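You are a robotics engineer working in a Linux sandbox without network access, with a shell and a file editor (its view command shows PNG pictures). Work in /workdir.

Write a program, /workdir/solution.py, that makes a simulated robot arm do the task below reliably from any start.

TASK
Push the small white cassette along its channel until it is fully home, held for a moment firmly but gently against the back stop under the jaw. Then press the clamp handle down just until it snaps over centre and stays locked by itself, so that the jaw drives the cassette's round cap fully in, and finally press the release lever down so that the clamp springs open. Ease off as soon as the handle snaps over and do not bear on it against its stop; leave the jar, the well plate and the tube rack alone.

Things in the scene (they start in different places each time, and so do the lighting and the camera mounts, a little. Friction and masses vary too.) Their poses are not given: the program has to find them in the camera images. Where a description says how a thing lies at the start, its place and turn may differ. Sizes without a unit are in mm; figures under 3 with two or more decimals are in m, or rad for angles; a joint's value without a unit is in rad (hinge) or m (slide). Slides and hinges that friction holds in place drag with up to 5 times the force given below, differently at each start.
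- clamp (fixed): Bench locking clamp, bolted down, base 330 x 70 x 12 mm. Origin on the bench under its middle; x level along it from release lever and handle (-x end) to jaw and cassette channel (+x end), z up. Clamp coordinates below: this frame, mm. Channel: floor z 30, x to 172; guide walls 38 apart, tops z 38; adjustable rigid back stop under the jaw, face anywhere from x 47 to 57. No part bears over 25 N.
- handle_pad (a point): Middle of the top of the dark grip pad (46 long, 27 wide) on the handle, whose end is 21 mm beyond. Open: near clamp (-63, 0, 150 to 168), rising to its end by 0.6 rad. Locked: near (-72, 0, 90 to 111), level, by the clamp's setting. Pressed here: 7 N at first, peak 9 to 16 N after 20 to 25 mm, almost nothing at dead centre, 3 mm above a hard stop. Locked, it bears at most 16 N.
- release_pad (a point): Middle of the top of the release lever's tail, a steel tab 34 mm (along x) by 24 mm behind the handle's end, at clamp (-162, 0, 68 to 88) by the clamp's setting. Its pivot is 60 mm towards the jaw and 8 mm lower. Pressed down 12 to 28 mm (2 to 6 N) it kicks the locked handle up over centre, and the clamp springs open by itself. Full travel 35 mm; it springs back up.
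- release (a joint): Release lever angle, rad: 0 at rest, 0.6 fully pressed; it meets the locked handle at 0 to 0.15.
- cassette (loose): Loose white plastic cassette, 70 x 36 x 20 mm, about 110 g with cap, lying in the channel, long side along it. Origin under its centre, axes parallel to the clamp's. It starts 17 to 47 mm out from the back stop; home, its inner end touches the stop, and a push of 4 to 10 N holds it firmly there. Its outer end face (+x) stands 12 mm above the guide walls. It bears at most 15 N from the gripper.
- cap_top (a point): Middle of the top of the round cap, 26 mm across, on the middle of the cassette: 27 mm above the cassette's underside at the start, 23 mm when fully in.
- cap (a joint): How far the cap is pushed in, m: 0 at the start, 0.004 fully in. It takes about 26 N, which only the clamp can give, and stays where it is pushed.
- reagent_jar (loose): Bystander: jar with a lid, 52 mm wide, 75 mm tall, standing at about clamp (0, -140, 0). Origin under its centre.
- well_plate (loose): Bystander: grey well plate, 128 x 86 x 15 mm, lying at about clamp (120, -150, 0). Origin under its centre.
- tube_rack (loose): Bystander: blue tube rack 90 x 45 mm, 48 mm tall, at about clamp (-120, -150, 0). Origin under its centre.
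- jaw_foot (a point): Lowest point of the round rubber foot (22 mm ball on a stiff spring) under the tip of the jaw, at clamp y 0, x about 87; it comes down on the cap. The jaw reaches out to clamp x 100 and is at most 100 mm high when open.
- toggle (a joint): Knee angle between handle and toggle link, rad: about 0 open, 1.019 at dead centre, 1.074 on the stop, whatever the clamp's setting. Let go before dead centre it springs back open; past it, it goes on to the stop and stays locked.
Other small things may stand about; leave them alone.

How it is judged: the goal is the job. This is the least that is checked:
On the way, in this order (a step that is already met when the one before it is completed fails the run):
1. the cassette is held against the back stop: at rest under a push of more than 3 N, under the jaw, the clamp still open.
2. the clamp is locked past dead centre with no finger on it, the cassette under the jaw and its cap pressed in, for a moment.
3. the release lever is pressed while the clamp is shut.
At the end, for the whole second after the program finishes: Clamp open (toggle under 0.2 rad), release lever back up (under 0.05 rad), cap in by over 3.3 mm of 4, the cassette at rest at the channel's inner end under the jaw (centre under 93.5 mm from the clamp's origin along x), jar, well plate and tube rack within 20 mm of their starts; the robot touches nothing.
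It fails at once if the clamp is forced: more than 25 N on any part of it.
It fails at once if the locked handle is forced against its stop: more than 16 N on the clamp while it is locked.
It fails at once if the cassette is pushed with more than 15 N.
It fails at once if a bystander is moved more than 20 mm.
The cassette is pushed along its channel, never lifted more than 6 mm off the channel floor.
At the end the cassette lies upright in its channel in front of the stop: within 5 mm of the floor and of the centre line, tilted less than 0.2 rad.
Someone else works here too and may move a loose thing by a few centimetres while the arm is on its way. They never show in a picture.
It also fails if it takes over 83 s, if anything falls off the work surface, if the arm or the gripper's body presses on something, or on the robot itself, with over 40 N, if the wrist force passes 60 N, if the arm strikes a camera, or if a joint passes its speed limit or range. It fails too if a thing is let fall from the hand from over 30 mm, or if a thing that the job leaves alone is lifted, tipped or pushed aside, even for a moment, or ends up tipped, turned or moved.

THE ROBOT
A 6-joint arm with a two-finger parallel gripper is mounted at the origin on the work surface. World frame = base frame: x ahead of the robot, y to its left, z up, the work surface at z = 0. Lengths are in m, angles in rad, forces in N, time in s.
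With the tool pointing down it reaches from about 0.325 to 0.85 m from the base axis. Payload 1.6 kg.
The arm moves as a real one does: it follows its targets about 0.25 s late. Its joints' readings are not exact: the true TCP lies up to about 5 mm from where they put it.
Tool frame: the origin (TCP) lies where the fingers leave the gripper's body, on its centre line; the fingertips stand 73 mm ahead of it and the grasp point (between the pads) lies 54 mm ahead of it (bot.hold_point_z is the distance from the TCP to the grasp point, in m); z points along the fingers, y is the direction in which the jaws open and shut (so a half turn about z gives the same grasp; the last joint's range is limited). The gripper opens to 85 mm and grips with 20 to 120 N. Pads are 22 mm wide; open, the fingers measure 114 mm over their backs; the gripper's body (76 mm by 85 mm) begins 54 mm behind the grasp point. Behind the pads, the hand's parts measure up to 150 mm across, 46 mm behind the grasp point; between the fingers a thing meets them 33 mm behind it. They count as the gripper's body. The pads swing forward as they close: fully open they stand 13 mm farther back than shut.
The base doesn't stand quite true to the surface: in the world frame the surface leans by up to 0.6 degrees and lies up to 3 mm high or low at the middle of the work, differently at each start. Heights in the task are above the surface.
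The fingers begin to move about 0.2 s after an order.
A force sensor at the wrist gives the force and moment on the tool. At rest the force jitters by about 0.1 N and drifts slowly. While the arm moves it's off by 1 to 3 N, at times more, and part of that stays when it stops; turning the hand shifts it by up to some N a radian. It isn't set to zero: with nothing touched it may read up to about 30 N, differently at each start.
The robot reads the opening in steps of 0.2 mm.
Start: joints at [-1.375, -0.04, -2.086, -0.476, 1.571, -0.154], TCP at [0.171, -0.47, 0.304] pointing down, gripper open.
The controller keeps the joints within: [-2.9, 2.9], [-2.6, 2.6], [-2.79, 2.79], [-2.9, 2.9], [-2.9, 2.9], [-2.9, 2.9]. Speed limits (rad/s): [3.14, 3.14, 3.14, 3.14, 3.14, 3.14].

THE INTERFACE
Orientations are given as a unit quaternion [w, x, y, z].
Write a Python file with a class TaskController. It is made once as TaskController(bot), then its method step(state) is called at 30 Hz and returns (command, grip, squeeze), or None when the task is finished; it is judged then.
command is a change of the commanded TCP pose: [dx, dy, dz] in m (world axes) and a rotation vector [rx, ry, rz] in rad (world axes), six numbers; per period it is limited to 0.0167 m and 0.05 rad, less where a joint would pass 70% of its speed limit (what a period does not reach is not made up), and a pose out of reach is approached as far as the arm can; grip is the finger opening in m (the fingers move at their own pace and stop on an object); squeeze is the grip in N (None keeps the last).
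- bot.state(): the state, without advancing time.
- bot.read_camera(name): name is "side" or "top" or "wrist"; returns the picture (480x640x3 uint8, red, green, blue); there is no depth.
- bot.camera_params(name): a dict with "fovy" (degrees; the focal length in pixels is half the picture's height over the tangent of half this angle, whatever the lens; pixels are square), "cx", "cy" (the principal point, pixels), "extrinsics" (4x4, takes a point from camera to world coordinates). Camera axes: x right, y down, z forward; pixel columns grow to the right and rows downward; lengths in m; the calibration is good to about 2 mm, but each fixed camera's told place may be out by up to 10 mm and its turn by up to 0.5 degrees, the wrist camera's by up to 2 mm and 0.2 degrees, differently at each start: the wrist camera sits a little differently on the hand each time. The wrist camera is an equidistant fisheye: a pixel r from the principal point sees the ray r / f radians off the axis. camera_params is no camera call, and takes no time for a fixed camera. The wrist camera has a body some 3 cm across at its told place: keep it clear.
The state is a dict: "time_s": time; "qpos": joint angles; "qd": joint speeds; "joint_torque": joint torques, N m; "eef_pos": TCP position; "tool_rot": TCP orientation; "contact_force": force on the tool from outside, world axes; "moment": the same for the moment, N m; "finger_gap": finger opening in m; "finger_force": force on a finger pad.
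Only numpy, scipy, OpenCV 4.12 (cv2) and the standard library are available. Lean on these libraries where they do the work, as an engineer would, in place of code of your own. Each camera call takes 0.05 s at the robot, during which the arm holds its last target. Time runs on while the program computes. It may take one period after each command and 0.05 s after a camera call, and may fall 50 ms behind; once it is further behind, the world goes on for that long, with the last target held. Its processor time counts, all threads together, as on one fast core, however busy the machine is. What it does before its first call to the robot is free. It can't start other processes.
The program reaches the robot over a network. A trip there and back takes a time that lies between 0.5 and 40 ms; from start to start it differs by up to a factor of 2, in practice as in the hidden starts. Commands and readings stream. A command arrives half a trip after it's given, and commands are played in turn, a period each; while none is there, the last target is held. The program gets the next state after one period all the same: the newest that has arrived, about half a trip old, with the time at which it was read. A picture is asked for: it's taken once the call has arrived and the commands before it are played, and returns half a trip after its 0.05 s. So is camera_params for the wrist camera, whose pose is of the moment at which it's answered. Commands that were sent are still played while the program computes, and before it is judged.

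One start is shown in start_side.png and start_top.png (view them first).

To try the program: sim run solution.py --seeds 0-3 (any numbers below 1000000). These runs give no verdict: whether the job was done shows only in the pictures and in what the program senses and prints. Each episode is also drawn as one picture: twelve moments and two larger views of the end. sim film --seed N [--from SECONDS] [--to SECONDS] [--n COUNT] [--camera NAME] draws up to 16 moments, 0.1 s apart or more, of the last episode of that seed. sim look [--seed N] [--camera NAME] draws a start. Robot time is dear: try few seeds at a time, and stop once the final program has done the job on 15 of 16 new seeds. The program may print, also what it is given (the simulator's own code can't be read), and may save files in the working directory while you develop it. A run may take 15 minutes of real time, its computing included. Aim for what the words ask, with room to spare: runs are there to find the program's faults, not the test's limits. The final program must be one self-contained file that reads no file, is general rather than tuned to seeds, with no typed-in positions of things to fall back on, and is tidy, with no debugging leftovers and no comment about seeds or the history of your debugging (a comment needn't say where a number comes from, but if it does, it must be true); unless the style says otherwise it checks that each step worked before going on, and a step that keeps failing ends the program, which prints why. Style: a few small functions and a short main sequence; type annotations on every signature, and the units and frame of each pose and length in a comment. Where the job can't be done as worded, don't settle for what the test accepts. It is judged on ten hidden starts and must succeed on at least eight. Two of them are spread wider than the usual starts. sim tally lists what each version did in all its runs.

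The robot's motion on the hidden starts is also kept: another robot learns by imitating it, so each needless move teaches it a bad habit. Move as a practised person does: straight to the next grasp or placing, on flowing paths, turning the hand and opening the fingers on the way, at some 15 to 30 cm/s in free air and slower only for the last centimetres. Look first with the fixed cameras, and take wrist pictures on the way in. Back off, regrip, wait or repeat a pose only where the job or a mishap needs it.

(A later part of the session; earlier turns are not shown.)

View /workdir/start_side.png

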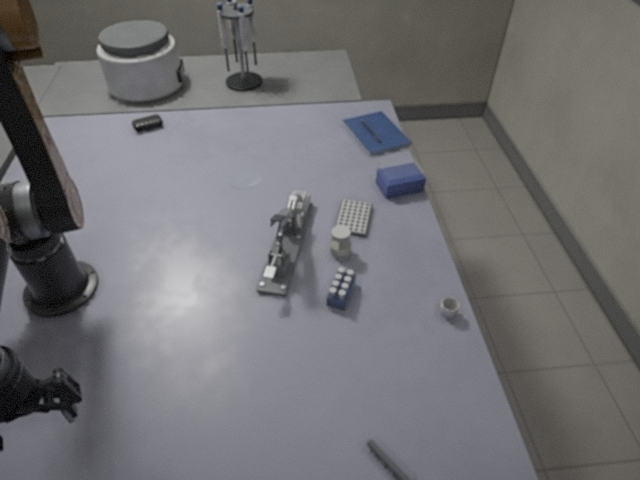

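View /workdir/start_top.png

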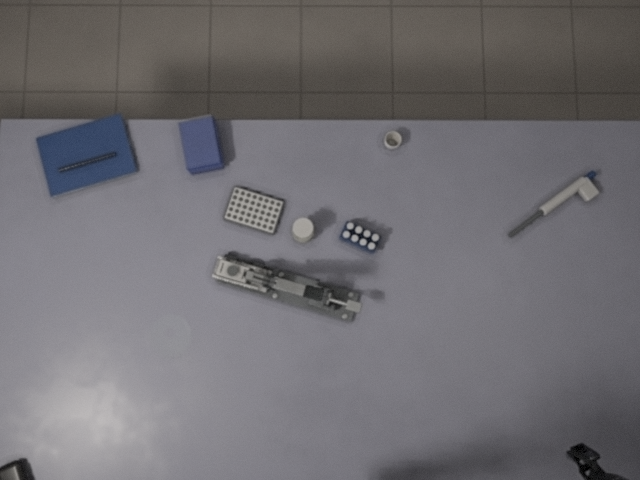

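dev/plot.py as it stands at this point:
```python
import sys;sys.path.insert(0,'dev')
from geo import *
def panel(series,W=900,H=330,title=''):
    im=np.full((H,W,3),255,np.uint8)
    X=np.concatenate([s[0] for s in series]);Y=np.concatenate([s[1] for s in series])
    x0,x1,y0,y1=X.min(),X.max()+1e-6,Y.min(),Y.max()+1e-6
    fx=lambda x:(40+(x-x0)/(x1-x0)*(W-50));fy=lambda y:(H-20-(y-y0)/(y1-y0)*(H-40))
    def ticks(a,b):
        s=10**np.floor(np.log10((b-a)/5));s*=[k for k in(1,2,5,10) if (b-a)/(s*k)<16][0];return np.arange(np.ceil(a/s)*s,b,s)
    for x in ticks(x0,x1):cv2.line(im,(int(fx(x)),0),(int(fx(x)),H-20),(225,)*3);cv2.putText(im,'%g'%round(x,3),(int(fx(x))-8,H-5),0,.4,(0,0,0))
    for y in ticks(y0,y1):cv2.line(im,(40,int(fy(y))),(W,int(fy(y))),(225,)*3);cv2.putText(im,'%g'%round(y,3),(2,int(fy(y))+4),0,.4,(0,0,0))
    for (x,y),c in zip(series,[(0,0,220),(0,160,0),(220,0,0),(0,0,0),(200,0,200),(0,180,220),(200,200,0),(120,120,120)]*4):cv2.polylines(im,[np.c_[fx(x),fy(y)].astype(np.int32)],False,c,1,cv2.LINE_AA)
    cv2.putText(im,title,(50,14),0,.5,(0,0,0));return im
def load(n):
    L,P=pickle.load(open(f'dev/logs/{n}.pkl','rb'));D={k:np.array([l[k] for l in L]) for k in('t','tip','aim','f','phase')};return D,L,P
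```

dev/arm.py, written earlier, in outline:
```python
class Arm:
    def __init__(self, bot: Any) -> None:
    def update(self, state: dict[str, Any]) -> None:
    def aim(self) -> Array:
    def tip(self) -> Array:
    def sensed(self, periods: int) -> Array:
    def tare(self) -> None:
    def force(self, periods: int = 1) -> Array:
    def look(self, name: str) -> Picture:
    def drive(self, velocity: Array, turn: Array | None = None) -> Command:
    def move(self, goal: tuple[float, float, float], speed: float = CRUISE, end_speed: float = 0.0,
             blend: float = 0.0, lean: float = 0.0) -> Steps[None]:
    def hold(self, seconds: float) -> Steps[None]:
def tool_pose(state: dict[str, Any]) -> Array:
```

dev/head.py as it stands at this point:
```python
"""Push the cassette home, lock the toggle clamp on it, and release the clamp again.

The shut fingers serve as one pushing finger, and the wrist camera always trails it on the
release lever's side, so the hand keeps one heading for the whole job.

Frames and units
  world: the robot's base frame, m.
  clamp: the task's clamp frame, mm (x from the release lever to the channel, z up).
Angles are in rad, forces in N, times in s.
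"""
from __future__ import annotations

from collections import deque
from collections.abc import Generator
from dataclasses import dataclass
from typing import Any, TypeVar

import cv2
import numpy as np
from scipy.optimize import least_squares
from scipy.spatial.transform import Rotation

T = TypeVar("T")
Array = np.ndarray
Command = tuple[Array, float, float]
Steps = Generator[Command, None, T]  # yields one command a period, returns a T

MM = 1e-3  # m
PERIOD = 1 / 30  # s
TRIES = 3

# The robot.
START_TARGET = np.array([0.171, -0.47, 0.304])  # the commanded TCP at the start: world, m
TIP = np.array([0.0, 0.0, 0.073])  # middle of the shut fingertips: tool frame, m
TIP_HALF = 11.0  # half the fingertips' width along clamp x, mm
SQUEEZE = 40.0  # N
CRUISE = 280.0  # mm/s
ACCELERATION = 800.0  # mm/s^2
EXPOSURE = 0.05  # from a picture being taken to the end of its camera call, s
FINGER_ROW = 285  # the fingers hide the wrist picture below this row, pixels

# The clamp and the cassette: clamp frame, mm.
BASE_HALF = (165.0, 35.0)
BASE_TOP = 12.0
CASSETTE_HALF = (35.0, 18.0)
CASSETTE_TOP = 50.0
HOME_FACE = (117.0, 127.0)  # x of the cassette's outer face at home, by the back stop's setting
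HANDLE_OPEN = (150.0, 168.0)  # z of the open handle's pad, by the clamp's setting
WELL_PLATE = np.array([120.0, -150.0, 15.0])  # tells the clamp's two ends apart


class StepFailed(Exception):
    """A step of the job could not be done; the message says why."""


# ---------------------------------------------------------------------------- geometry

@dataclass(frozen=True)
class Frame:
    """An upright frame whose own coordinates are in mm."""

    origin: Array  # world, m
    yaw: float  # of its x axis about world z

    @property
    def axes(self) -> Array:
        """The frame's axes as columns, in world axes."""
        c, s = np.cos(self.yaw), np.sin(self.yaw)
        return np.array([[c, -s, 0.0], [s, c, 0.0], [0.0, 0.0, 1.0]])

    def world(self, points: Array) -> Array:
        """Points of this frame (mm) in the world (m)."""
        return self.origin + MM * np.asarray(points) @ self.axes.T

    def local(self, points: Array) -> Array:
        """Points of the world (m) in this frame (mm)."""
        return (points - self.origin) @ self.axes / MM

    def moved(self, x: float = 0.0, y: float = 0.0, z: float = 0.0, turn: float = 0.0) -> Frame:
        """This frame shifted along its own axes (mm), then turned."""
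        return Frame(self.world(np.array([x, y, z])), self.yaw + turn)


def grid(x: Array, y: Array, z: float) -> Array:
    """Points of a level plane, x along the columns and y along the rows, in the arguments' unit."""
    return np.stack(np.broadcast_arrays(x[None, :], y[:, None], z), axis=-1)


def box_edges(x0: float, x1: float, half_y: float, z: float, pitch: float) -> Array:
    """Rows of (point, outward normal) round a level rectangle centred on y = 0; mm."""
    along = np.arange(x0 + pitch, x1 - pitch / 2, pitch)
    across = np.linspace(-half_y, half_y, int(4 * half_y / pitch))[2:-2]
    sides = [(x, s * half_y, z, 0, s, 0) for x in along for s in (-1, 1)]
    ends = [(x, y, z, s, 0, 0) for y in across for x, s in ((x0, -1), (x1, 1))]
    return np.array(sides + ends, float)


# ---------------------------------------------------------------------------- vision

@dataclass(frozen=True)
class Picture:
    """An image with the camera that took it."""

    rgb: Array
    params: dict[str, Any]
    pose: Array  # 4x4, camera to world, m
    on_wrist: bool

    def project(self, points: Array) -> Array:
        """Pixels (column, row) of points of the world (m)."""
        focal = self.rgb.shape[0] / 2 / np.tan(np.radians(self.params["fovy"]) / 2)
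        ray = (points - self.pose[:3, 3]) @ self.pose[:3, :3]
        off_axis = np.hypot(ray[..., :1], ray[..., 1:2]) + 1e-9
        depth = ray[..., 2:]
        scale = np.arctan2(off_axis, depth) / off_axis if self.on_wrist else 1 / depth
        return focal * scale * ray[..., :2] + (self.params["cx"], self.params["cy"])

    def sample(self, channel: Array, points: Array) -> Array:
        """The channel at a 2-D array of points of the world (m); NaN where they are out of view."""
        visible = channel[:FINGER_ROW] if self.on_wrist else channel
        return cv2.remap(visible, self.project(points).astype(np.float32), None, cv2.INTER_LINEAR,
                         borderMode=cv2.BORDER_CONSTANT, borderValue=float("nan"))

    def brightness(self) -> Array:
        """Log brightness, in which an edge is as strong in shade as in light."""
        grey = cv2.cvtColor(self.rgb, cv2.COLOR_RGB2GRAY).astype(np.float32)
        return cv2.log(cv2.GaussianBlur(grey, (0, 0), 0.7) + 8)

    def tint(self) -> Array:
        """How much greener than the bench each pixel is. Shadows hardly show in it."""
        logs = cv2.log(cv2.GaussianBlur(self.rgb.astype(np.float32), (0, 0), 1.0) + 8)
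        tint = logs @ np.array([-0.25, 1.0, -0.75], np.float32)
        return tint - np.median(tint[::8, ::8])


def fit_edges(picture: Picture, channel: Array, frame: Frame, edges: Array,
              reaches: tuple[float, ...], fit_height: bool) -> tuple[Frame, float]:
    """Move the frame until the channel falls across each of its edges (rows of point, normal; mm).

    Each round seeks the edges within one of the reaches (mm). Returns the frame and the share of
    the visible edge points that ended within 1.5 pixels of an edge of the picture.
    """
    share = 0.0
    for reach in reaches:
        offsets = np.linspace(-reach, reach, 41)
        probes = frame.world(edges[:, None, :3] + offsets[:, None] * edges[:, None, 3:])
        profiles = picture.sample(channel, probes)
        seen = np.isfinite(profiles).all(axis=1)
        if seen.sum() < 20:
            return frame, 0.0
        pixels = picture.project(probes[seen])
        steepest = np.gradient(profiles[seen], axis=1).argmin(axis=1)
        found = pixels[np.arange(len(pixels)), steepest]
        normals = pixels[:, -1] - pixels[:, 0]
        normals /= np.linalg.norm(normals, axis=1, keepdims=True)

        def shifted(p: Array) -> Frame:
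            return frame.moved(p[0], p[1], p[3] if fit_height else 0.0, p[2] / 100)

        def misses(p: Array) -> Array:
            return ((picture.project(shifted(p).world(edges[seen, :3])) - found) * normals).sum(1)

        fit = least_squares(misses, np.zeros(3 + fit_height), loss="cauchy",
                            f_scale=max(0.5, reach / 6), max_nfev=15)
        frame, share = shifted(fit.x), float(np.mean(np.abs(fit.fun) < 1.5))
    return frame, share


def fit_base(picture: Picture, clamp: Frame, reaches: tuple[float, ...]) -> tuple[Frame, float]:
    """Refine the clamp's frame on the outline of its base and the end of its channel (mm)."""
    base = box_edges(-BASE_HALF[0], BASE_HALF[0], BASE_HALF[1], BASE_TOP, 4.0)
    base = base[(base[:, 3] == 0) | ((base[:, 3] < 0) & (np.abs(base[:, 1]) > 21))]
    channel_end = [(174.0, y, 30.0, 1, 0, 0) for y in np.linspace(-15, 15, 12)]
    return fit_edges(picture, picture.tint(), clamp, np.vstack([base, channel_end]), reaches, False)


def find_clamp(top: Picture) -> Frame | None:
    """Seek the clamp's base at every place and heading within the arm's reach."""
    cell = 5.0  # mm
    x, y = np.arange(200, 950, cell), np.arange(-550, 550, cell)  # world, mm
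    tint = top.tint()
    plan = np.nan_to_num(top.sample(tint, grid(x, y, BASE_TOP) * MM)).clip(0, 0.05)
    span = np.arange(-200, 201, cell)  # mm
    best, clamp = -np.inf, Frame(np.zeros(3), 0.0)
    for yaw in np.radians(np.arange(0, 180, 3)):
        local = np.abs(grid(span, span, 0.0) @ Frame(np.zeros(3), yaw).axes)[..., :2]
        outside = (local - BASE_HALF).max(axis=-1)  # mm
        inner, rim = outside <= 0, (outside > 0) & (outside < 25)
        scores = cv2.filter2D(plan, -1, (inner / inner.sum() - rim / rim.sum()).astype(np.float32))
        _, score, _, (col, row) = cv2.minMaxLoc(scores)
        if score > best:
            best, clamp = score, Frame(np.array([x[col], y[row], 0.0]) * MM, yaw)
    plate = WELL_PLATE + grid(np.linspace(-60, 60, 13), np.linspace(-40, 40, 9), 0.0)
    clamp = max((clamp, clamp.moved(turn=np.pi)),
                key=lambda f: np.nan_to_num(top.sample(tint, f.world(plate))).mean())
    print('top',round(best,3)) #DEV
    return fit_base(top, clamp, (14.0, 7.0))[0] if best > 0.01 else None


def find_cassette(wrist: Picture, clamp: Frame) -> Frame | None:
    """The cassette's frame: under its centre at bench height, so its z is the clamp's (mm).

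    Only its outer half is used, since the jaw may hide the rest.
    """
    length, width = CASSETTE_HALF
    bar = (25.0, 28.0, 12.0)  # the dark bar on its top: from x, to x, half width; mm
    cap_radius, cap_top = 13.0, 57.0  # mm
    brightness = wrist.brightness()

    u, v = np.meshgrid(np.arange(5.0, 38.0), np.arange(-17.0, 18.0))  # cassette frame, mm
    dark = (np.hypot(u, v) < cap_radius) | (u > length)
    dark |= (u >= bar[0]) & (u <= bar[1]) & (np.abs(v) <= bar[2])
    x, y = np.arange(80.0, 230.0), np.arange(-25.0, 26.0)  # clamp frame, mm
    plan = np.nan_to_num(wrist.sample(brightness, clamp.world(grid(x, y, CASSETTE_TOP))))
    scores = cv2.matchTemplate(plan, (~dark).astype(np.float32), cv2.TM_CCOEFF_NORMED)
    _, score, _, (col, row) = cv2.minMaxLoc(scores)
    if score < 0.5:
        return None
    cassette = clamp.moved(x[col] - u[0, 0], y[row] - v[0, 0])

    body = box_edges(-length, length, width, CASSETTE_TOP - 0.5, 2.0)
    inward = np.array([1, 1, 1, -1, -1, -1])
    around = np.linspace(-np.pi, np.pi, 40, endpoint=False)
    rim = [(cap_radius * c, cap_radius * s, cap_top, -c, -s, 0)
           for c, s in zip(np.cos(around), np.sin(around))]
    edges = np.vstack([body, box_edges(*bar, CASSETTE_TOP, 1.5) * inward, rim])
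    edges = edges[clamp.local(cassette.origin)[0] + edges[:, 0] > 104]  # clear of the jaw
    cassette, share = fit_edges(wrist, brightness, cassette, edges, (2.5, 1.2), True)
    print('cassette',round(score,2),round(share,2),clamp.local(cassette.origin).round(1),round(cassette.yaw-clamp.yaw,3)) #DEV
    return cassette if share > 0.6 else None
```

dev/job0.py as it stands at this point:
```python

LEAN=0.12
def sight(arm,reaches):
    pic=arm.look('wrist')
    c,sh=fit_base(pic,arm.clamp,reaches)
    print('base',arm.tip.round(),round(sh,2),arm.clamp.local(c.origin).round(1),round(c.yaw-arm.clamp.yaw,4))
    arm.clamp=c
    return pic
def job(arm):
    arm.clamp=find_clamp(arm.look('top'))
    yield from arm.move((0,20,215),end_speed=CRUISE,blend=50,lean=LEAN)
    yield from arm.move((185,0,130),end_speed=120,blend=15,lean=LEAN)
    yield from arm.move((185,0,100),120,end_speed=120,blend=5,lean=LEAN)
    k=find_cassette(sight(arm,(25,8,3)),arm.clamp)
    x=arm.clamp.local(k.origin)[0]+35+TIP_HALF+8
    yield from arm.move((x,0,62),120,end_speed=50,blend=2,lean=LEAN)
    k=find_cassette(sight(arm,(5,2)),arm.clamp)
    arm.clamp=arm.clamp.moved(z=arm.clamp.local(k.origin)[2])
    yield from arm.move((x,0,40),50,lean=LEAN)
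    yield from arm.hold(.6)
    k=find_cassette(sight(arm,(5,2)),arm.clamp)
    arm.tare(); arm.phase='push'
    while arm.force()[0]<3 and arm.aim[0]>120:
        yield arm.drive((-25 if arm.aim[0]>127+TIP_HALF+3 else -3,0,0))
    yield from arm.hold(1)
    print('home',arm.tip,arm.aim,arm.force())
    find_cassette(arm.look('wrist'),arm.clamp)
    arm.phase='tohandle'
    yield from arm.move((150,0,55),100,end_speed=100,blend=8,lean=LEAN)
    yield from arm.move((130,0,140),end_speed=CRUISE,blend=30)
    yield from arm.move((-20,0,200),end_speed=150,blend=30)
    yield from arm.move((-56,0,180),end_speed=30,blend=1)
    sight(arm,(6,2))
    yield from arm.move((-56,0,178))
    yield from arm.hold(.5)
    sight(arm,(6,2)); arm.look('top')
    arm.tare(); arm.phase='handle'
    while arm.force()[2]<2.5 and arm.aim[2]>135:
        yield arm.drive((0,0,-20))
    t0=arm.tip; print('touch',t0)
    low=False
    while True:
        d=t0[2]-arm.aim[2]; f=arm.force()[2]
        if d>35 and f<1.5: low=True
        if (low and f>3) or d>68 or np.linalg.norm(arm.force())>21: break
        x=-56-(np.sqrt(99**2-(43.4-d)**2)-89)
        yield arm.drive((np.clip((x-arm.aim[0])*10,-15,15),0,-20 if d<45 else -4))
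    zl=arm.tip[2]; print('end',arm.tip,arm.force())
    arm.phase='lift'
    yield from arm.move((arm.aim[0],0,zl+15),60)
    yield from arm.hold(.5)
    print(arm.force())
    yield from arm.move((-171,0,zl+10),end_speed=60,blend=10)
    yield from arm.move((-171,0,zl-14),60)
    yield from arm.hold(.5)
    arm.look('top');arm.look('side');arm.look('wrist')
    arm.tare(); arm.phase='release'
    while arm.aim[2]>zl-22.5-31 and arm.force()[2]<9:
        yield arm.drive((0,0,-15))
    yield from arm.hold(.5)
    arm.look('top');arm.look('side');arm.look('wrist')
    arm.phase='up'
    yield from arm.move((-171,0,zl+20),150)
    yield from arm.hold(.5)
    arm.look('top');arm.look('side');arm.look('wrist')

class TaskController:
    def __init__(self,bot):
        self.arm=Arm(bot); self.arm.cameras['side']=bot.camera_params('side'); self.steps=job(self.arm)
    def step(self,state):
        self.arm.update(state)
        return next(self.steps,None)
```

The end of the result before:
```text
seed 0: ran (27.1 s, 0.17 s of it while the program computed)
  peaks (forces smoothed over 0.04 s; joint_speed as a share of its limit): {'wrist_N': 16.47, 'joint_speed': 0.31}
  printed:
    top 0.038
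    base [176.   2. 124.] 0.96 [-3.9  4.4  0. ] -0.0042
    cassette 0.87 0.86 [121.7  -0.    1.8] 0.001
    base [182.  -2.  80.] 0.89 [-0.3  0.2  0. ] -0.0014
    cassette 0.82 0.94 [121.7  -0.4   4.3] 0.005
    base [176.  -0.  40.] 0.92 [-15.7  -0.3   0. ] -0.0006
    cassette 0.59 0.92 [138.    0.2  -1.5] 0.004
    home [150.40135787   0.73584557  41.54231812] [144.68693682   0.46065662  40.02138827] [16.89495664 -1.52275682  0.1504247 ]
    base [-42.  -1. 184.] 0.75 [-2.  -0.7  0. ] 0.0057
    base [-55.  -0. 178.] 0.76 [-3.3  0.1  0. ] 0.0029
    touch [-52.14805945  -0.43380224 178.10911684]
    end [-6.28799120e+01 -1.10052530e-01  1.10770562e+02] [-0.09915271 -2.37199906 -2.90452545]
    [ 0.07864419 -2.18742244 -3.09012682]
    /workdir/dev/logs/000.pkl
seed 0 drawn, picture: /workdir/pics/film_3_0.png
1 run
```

```bash
cd /workdir; cat > dev/p1.py <<'E'
import sys;sys.path.insert(0,'dev')
from plot import *
D,L,P=load(sys.argv[1]);out=[]
for ph,ax in(('push',0),('handle',2),('release',2)):
    m=D['phase']==ph
    if ph=='handle':m|=D['phase']=='lift'
    if ph=='release':m|=D['phase']=='up'
    t=D['t'][m]
    out.append(np.hstack([panel([(t,D['f'][m][:,i]) for i in range(3)],title=ph+' f(t) xyz=rgb'),panel([(D['tip'][m][:,ax],D['f'][m][:,i]) for i in range(3)],title='f(pos)')]))
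cv2.imwrite('z.png',np.vstack(out))
m=np.where(D['phase']=='push')[0]
for i in m[-45:]:print(round(D['t'][i],3),D['aim'][i],D['tip'][i],D['f'][i])
cv2.imwrite('z2.png',np.vstack([np.hstack([p['rgb'][...,::-1] for p in [q for q in P if q['name']=='wrist'][i:i+3]]) for i in (0,3)]))
E
python3 dev/p1.py 000
```

View /workdir/z.png

View /workdir/z2.png

View /workdir/pics/film_3_0.png

```text
6.417 [156.3536   0.4607  40.0214] [163.1929   0.2103  39.9768] [ 0.3901  0.309  -0.472 ]
6.45 [155.5203   0.4607  40.0214] [162.3591   0.2052  39.9835] [ 0.5401  0.065  -0.2432]
6.483 [154.6869   0.4607  40.0214] [161.5254   0.2068  39.9821] [ 0.2393  0.2282 -0.1317]
6.517 [153.8536   0.4607  40.0214] [160.6889   0.2078  39.9823] [-0.0473  0.2358 -0.3683]
6.55 [153.0203   0.4607  40.0214] [159.856    0.2069  39.9832] [-0.0688  0.2085 -0.2908]
6.583 [152.1869   0.4607  40.0214] [159.0217   0.2058  39.9829] [ 0.2779  0.0741 -0.169 ]
6.617 [151.3536   0.4607  40.0214] [158.1898   0.206   39.9786] [ 0.6655  0.139  -0.1556]
6.65 [150.5203   0.4607  40.0214] [157.3604   0.2068  39.9829] [ 0.3952 -0.2681 -0.3835]
6.683 [149.6869   0.4607  40.0214] [156.5223   0.205   39.9878] [ 0.5875 -0.5762 -0.0954]
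6.717 [148.8536   0.4607  40.0214] [155.6883   0.2008  39.9875] [ 0.3066 -0.1984 -0.036 ]
6.75 [148.0203   0.4607  40.0214] [154.8563   0.2084  39.9833] [ 0.5264 -0.1166 -0.0032]
6.783 [147.1869   0.4607  40.0214] [154.0234   0.204   39.9859] [ 0.2568  0.2715 -0.2703]
6.817 [146.3536   0.4607  40.0214] [153.1925   0.2107  39.9803] [ 0.3574 -0.0817 -0.4784]
6.85 [145.5203   0.4607  40.0214] [152.3582   0.2012  39.9887] [ 0.4896 -0.444   0.0097]
6.883 [144.6869   0.4607  40.0214] [151.5252   0.2037  39.9861] [ 0.6146 -0.115   0.1132]
6.917 [144.6869   0.4607  40.0214] [150.8507   0.2172  40.0004] [ 4.2309  0.2158 -0.0342]
6.95 [144.6869   0.4607  40.0214] [150.7596   0.2514  40.2002] [7.0809 0.0921 0.1652]
6.983 [144.6869   0.4607  40.0214] [150.673    0.3119  40.3955] [ 9.2949 -0.1993  0.0145]
7.017 [144.6869   0.4607  40.0214] [150.6079   0.3813  40.5894] [11.02   -0.4171 -0.1592]
7.05 [144.6869   0.4607  40.0214] [150.5493   0.428   40.7784] [12.2703 -0.8222  0.1036]
7.083 [144.6869   0.4607  40.0214] [150.5226   0.4788  40.9476] [13.7024 -1.0036 -0.047 ]
7.117 [144.6869   0.4607  40.0214] [150.4847   0.5317  41.0743] [14.55   -0.8197  0.1838]
7.15 [144.6869   0.4607  40.0214] [150.4647   0.5711  41.1814] [15.1317 -0.9243  0.2006]
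7.183 [144.6869   0.4607  40.0214] [150.4478   0.6075  41.2642] [15.6348 -0.8531  0.319 ]
7.217 [144.6869   0.4607  40.0214] [150.4393   0.6339  41.3359] [15.8858 -1.0782  0.1414]
7.25 [144.6869   0.4607  40.0214] [150.428    0.6568  41.3863] [16.0666 -1.222  -0.0474]
7.283 [144.6869   0.4607  40.0214] [150.4232   0.6732  41.4258] [16.4188 -1.5155  0.2366]
7.317 [144.6869   0.4607  40.0214] [150.4093   0.6898  41.451 ] [16.295  -1.4697  0.1418]
7.35 [144.6869   0.4607  40.0214] [150.4153   0.7032  41.4753] [16.6941 -1.5829  0.3817]
7.383 [144.6869   0.4607  40.0214] [150.4094   0.7083  41.4898] [16.2957 -1.7102  0.2091]
7.417 [144.6869   0.4607  40.0214] [150.4051   0.7199  41.4978] [16.4855 -1.3511  0.0064]
7.45 [144.6869   0.4607  40.0214] [150.411    0.7181  41.5173] [16.4946 -1.7307  0.277 ]
7.483 [144.6869   0.4607  40.0214] [150.4078   0.728   41.5196] [16.6778 -1.6749  0.1144]
7.517 [144.6869   0.4607  40.0214] [150.4064   0.7273  41.5244] [16.5217 -1.6861  0.1461]
7.55 [144.6869   0.4607  40.0214] [150.4018   0.7307  41.5285] [16.5967 -1.5772  0.3364]
7.583 [144.6869   0.4607  40.0214] [150.4043   0.7302  41.536 ] [16.6387 -1.7707  0.2327]
7.617 [144.6869   0.4607  40.0214] [150.4039   0.7315  41.5374] [16.6666 -1.5863  0.3155]
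7.65 [144.6869   0.4607  40.0214] [150.4078   0.7322  41.5408] [16.5314 -1.7119  0.2635]
7.683 [144.6869   0.4607  40.0214] [150.4003   0.7362  41.5354] [16.5553 -1.5854  0.2495]
7.717 [144.6869   0.4607  40.0214] [150.4025   0.7359  41.5386] [16.7805 -1.8505  0.2064]
7.75 [144.6869   0.4607  40.0214] [150.4023   0.7333  41.543 ] [16.6567 -1.5714  0.0149]
7.783 [144.6869   0.4607  40.0214] [150.4012   0.7366  41.539 ] [16.7004 -1.7244 -0.1351]
7.817 [144.6869   0.4607  40.0214] [150.3962   0.737   41.5368] [16.8519 -1.6263  0.1798]
7.85 [144.6869   0.4607  40.0214] [150.4024   0.736   41.5399] [16.5734 -1.6281  0.0577]
7.883 [144.6869   0.4607  40.0214] [150.4055   0.7341  41.5435] [16.3388 -1.7319  0.2091]
```

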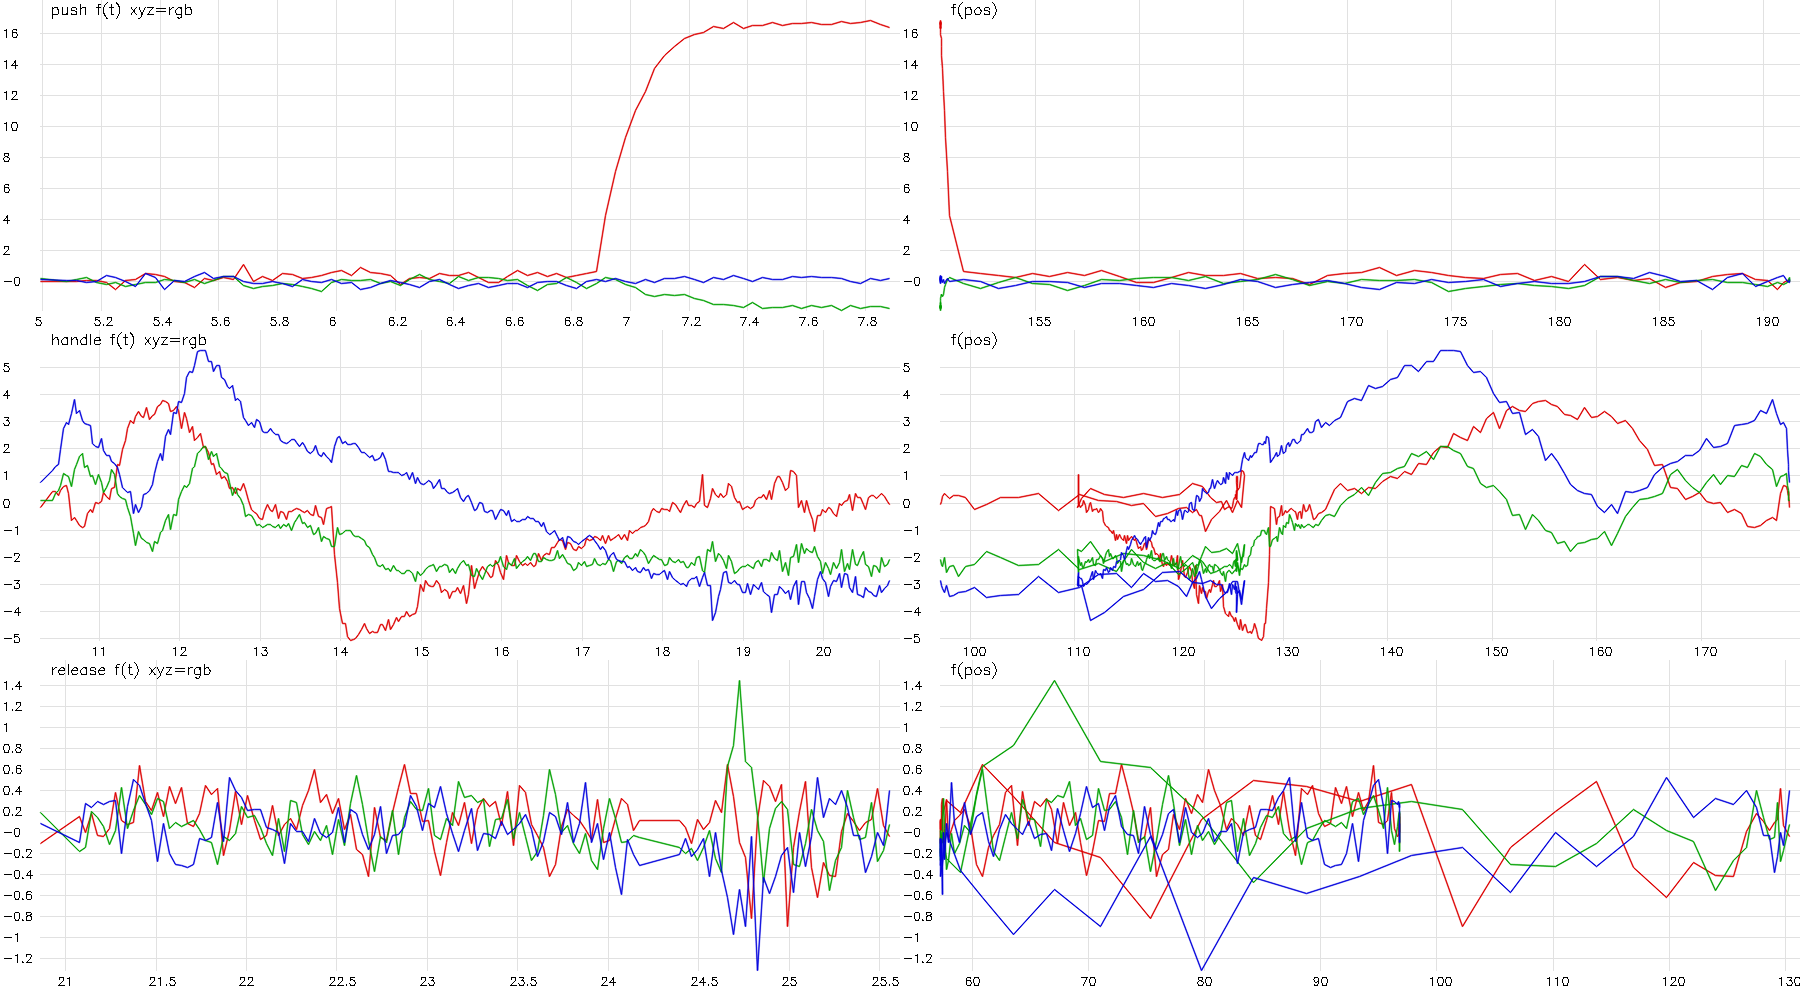

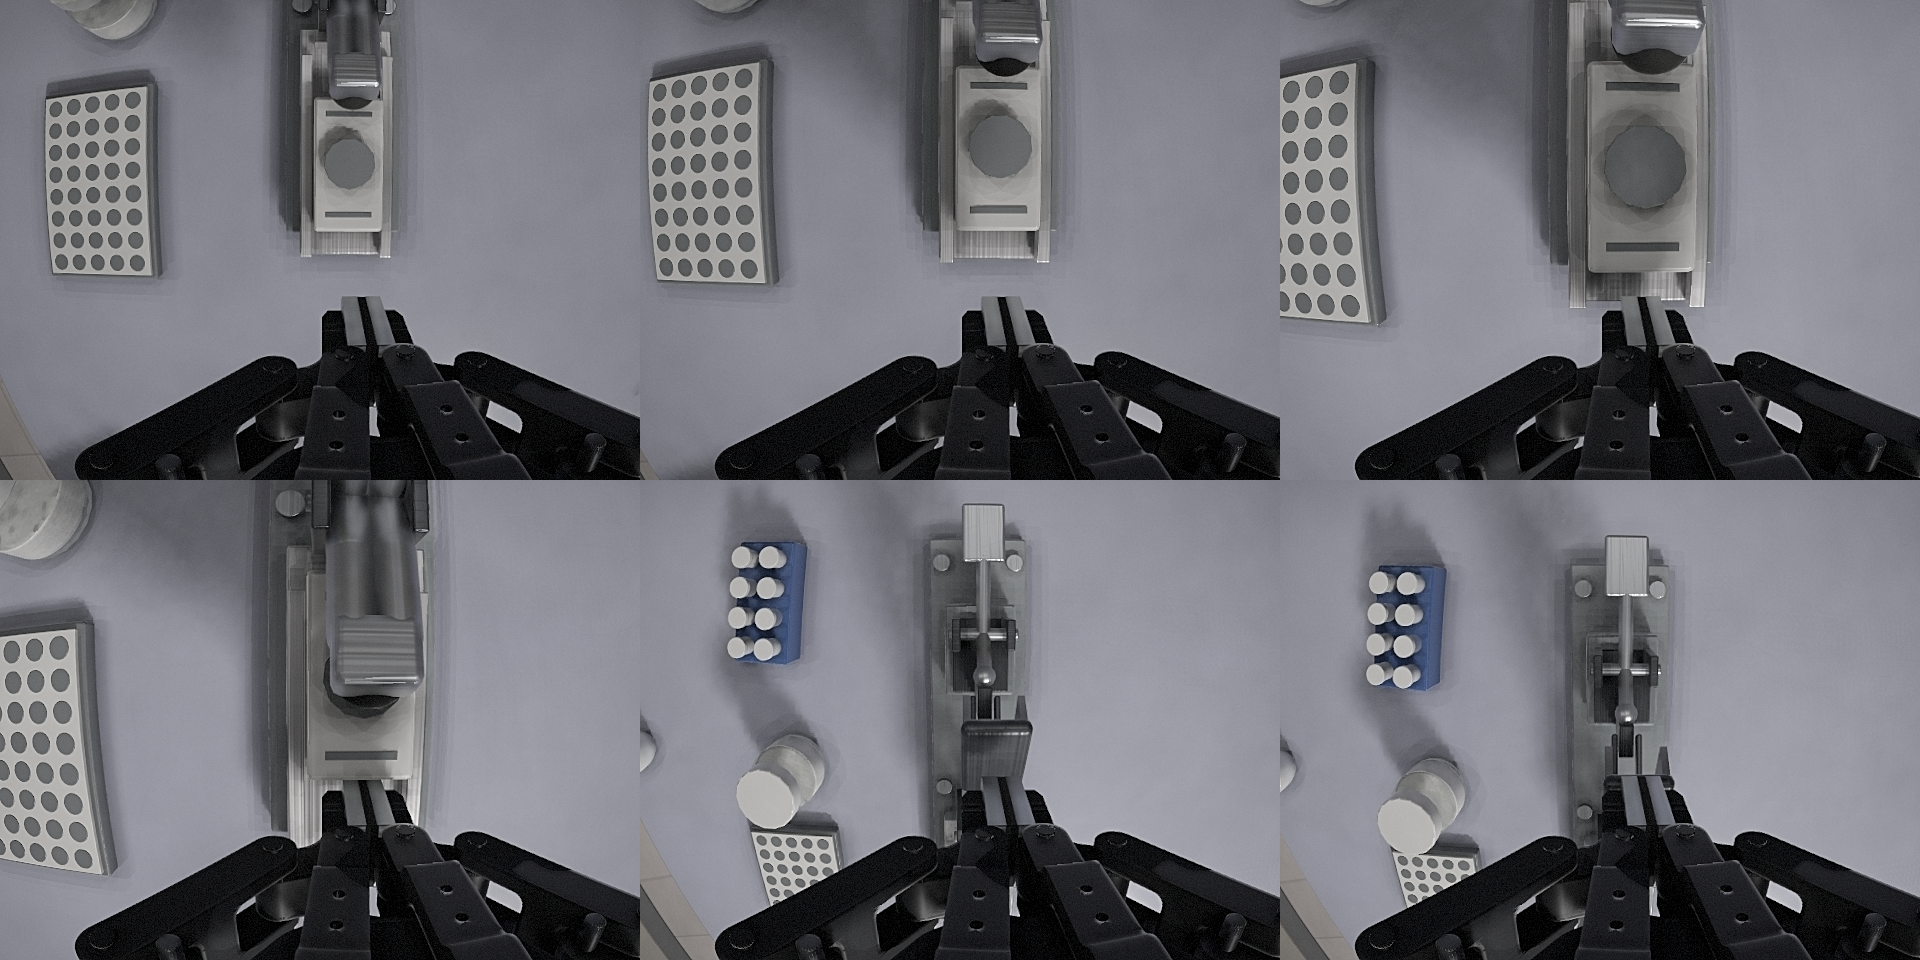

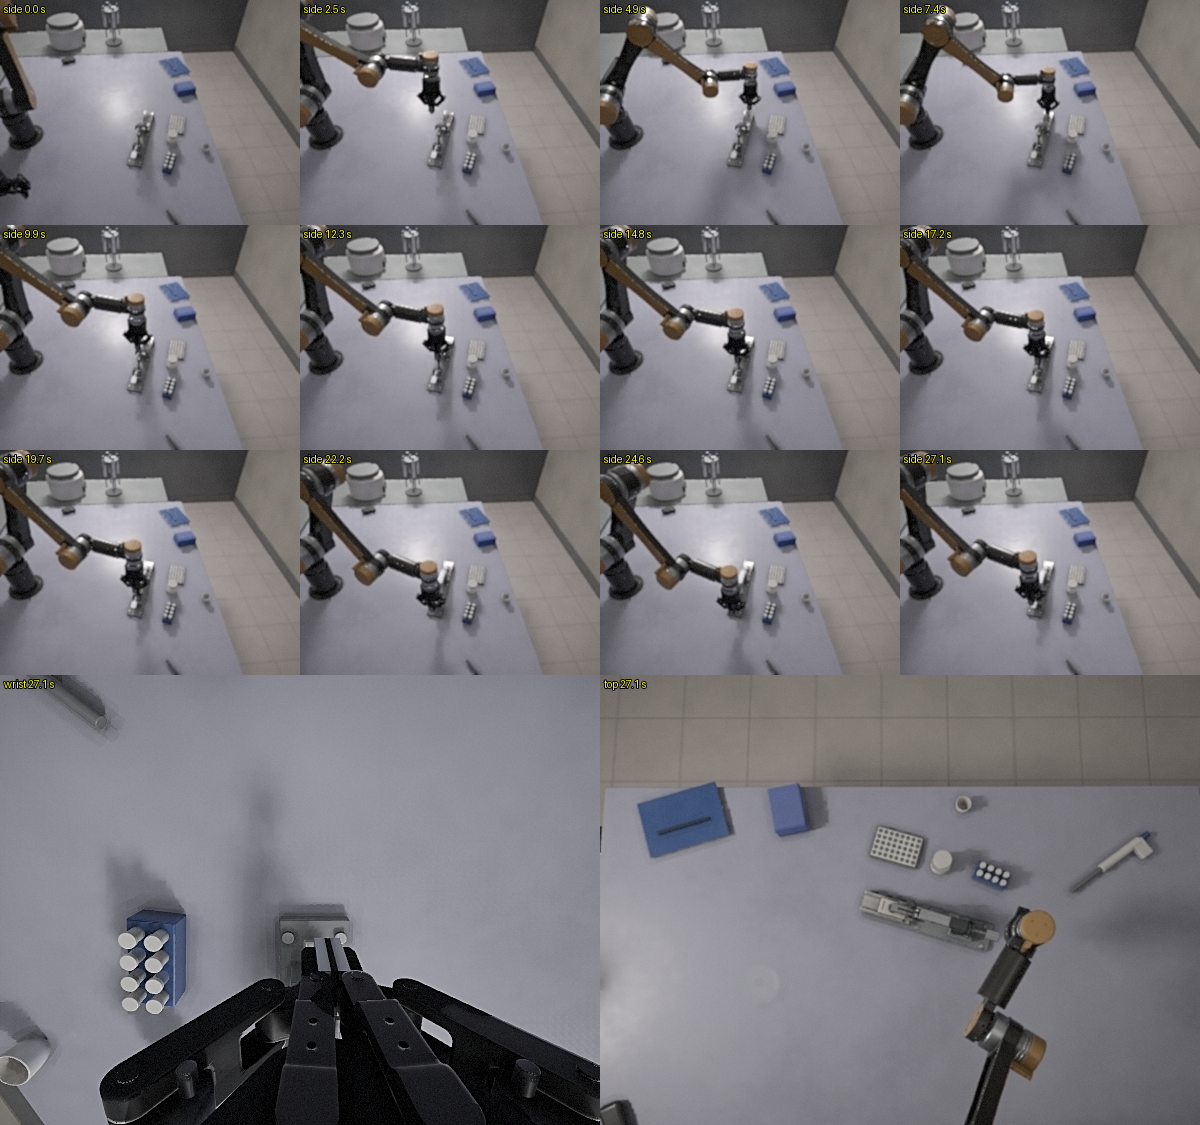

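```bash
cd /workdir; python3 - <<'E'
s=open('dev/head.py').read()
a=s.index('def fit_edges');b=s.index('def fit_base')
s=s[:a]+'''def fit_edges(picture: Picture, channel: Array, frame: Frame, edges: Array,
              reaches: tuple[float, ...], fit_height: bool) -> Frame | None:
    """Move the frame until the channel falls across each of its edges (rows of point, normal; mm).

    Each round seeks the edges within one of the reaches (mm). Gives None unless half of the
    visible points, both of the ends and of the sides, finish on an edge of the picture.
    """
    for reach in reaches:
        offsets = np.linspace(-reach, reach, 41)  # mm
        probes = frame.world(edges[:, None, :3] + offsets[:, None] * edges[:, None, 3:])
        slopes = np.gradient(picture.sample(channel, probes), axis=1)
        seen = np.isfinite(slopes).all(axis=1)
        on_end = np.abs(edges[seen, 3]) > 0.7
        if min(on_end.sum(), (~on_end).sum()) < 6:
            return None
        pixels = picture.project(probes[seen])
        found = pixels[np.arange(len(pixels)), slopes[seen].argmin(axis=1)]
        normals = pixels[:, -1] - pixels[:, 0]
        normals /= np.linalg.norm(normals, axis=1, keepdims=True)

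        def shifted(p: Array) -> Frame:
            return frame.moved(p[0], p[1], p[3] if fit_height else 0.0, turn=p[2] / 100)

        def misses(p: Array) -> Array:
            return ((picture.project(shifted(p).world(edges[seen, :3])) - found) * normals).sum(1)

        fit = least_squares(misses, np.zeros(3 + fit_height), loss="cauchy",
                            f_scale=max(0.5, reach / 6), max_nfev=15)
        frame, hits = shifted(fit.x), np.abs(fit.fun) < 1.5  # pixels
    print('   hits',hits[on_end].mean().round(2),hits[~on_end].mean().round(2)) #DEV
    return frame if min(hits[on_end].mean(), hits[~on_end].mean()) >= 0.5 else None


'''+s[b:]
s=s.replace("reaches: tuple[float, ...]) -> tuple[Frame, float]:","reaches: tuple[float, ...]) -> Frame | None:")
s=s.replace("return fit_base(top, clamp, (14.0, 7.0))[0] if best > 0.01 else None","return (fit_base(top, clamp, (14.0, 7.0)) or clamp) if best > 0.01 else None")
a=s.index("    cassette, share = fit_edges")
s=s[:a]+'''    cassette = fit_edges(wrist, brightness, cassette, edges, (2.5, 1.2), True) #DEV
    if cassette: print('cassette',round(score,2),clamp.local(cassette.origin).round(1),round(cassette.yaw-clamp.yaw,3)) #DEV
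    return cassette
'''
open('dev/head.py','w').write(s)
s=open('dev/job0.py').read()
s=s.replace("c,sh=fit_base(pic,arm.clamp,reaches)","c=fit_base(pic,arm.clamp,reaches) or arm.clamp").replace("round(sh,2),","")
s=s.replace("sight(arm,(6,2))","sight(arm,(10,3))")
s=s.replace("""    while arm.force()[0]<3 and arm.aim[0]>120:
        yield arm.drive((-25 if arm.aim[0]>127+TIP_HALF+3 else -3,0,0))
    yield from arm.hold(1)
""","""    n=0
    while n<20 and arm.aim[0]>120:
        f=arm.force()[0]; n+=f>4
        yield arm.drive((-30 if arm.aim[0]>127+TIP_HALF+1 else -np.clip(.9*(6.5-f),-6,6),0,0))
""")
open('dev/job0.py','w').write(s)
E
cat dev/head.py dev/arm.py dev/job0.py dev/log.py > dev/run.py; sim run dev/run.py --seeds 1-2;  python3 dev/p1.py 001 >/dev/null; cp z.png z3.png; python3 dev/p1.py 002 >/dev/null; ls dev/logs
```

View /workdir/z3.png

View /workdir/z.png

```text
seed 1: ran (26.64 s, 0.18 s of it while the program computed)
  peaks (forces smoothed over 0.04 s; joint_speed as a share of its limit): {'wrist_N': 19.54, 'joint_speed': 0.27}
  printed:
    top 0.034
       hits 0.73 0.73
    base [179.  -0. 124.] [0. 0. 0.] 0.0
       hits 0.95 0.93
    cassette 0.6 [109.3  -3.    1.5] 0.001
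    base [174.  -1.  78.] [0. 0. 0.] 0.0
       hits 0.96 0.75
    cassette 0.58 [108.7  -3.2   0.3] 0.002
    base [164.  -0.  40.] [0. 0. 0.] 0.0
       hits 0.81 0.74
    cassette 0.59 [109.   -3.4   1. ] 0.001
    home [121.04658183  -0.46740366  40.05902094] [ 1.19856288e+02 -1.28618667e-06  4.01094504e+01] [ 0.5854422  -0.18640492 -0.44157388]
       hits 0.7 0.79
    base [-41.  -0. 184.] [-8.5 -3.8  0. ] 0.0006
       hits 1.0 0.77
    base [-56.  -0. 178.] [-9.8 -0.   0. ] 0.0016
    touch [-46.34067576  -0.49371894 155.84023927]
    end [-65.84142853  -0.342195   102.11538854] [1.24643832 1.06376522 3.72459699]
    [-0.09878073 -0.403682   -0.10448021]
    /workdir/dev/logs/001.pkl
seed 2: ran (27.8 s, 0.12 s of it while the program computed)
  peaks (forces smoothed over 0.04 s; joint_speed as a share of its limit): {'wrist_N': 13.19, 'joint_speed': 0.34}
  printed:
    top 0.039
       hits 1.0 1.0
    base [176.   3. 124.] [0. 0. 0.] 0.0
       hits 0.93 1.0
    cassette 0.86 [108.4   7.3   0.2] -0.005
    base [173.  -0.  78.] [0. 0. 0.] 0.0
       hits 0.91 0.9
    cassette 0.62 [107.6   6.9   0.6] -0.01
    base [162.  -0.  40.] [0. 0. 0.] 0.0
       hits 0.84 0.83
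    cassette 0.61 [108.4   6.6   0.9] -0.006
    home [127.44512813   0.17788286  40.527413  ] [ 1.26201805e+02 -1.25265057e-06  4.00994056e+01] [ 7.3754808   0.84794222 -0.38545418]
       hits 1.0 0.69
    base [-40.  -1. 185.] [-8.5  8.4  0. ] -0.0054
       hits 1.0 0.64
    base [-55.  -0. 178.] [ 1.4 -0.2  0. ] -0.0018
    touch [-57.59346585  -0.18057291 167.60678095]
    end [-64.09652489  -0.15884122 105.490463  ] [-0.107379    2.71782575  3.93249584]
    [ 0.02259764  0.15565238 -0.19181256]
    /workdir/dev/logs/002.pkl
seed 1 drawn, picture: /workdir/pics/film_5_1.png
seed 2 drawn, picture: /workdir/pics/film_5_2.png
2 run
000.pkl
001.pkl
002.pkl
```

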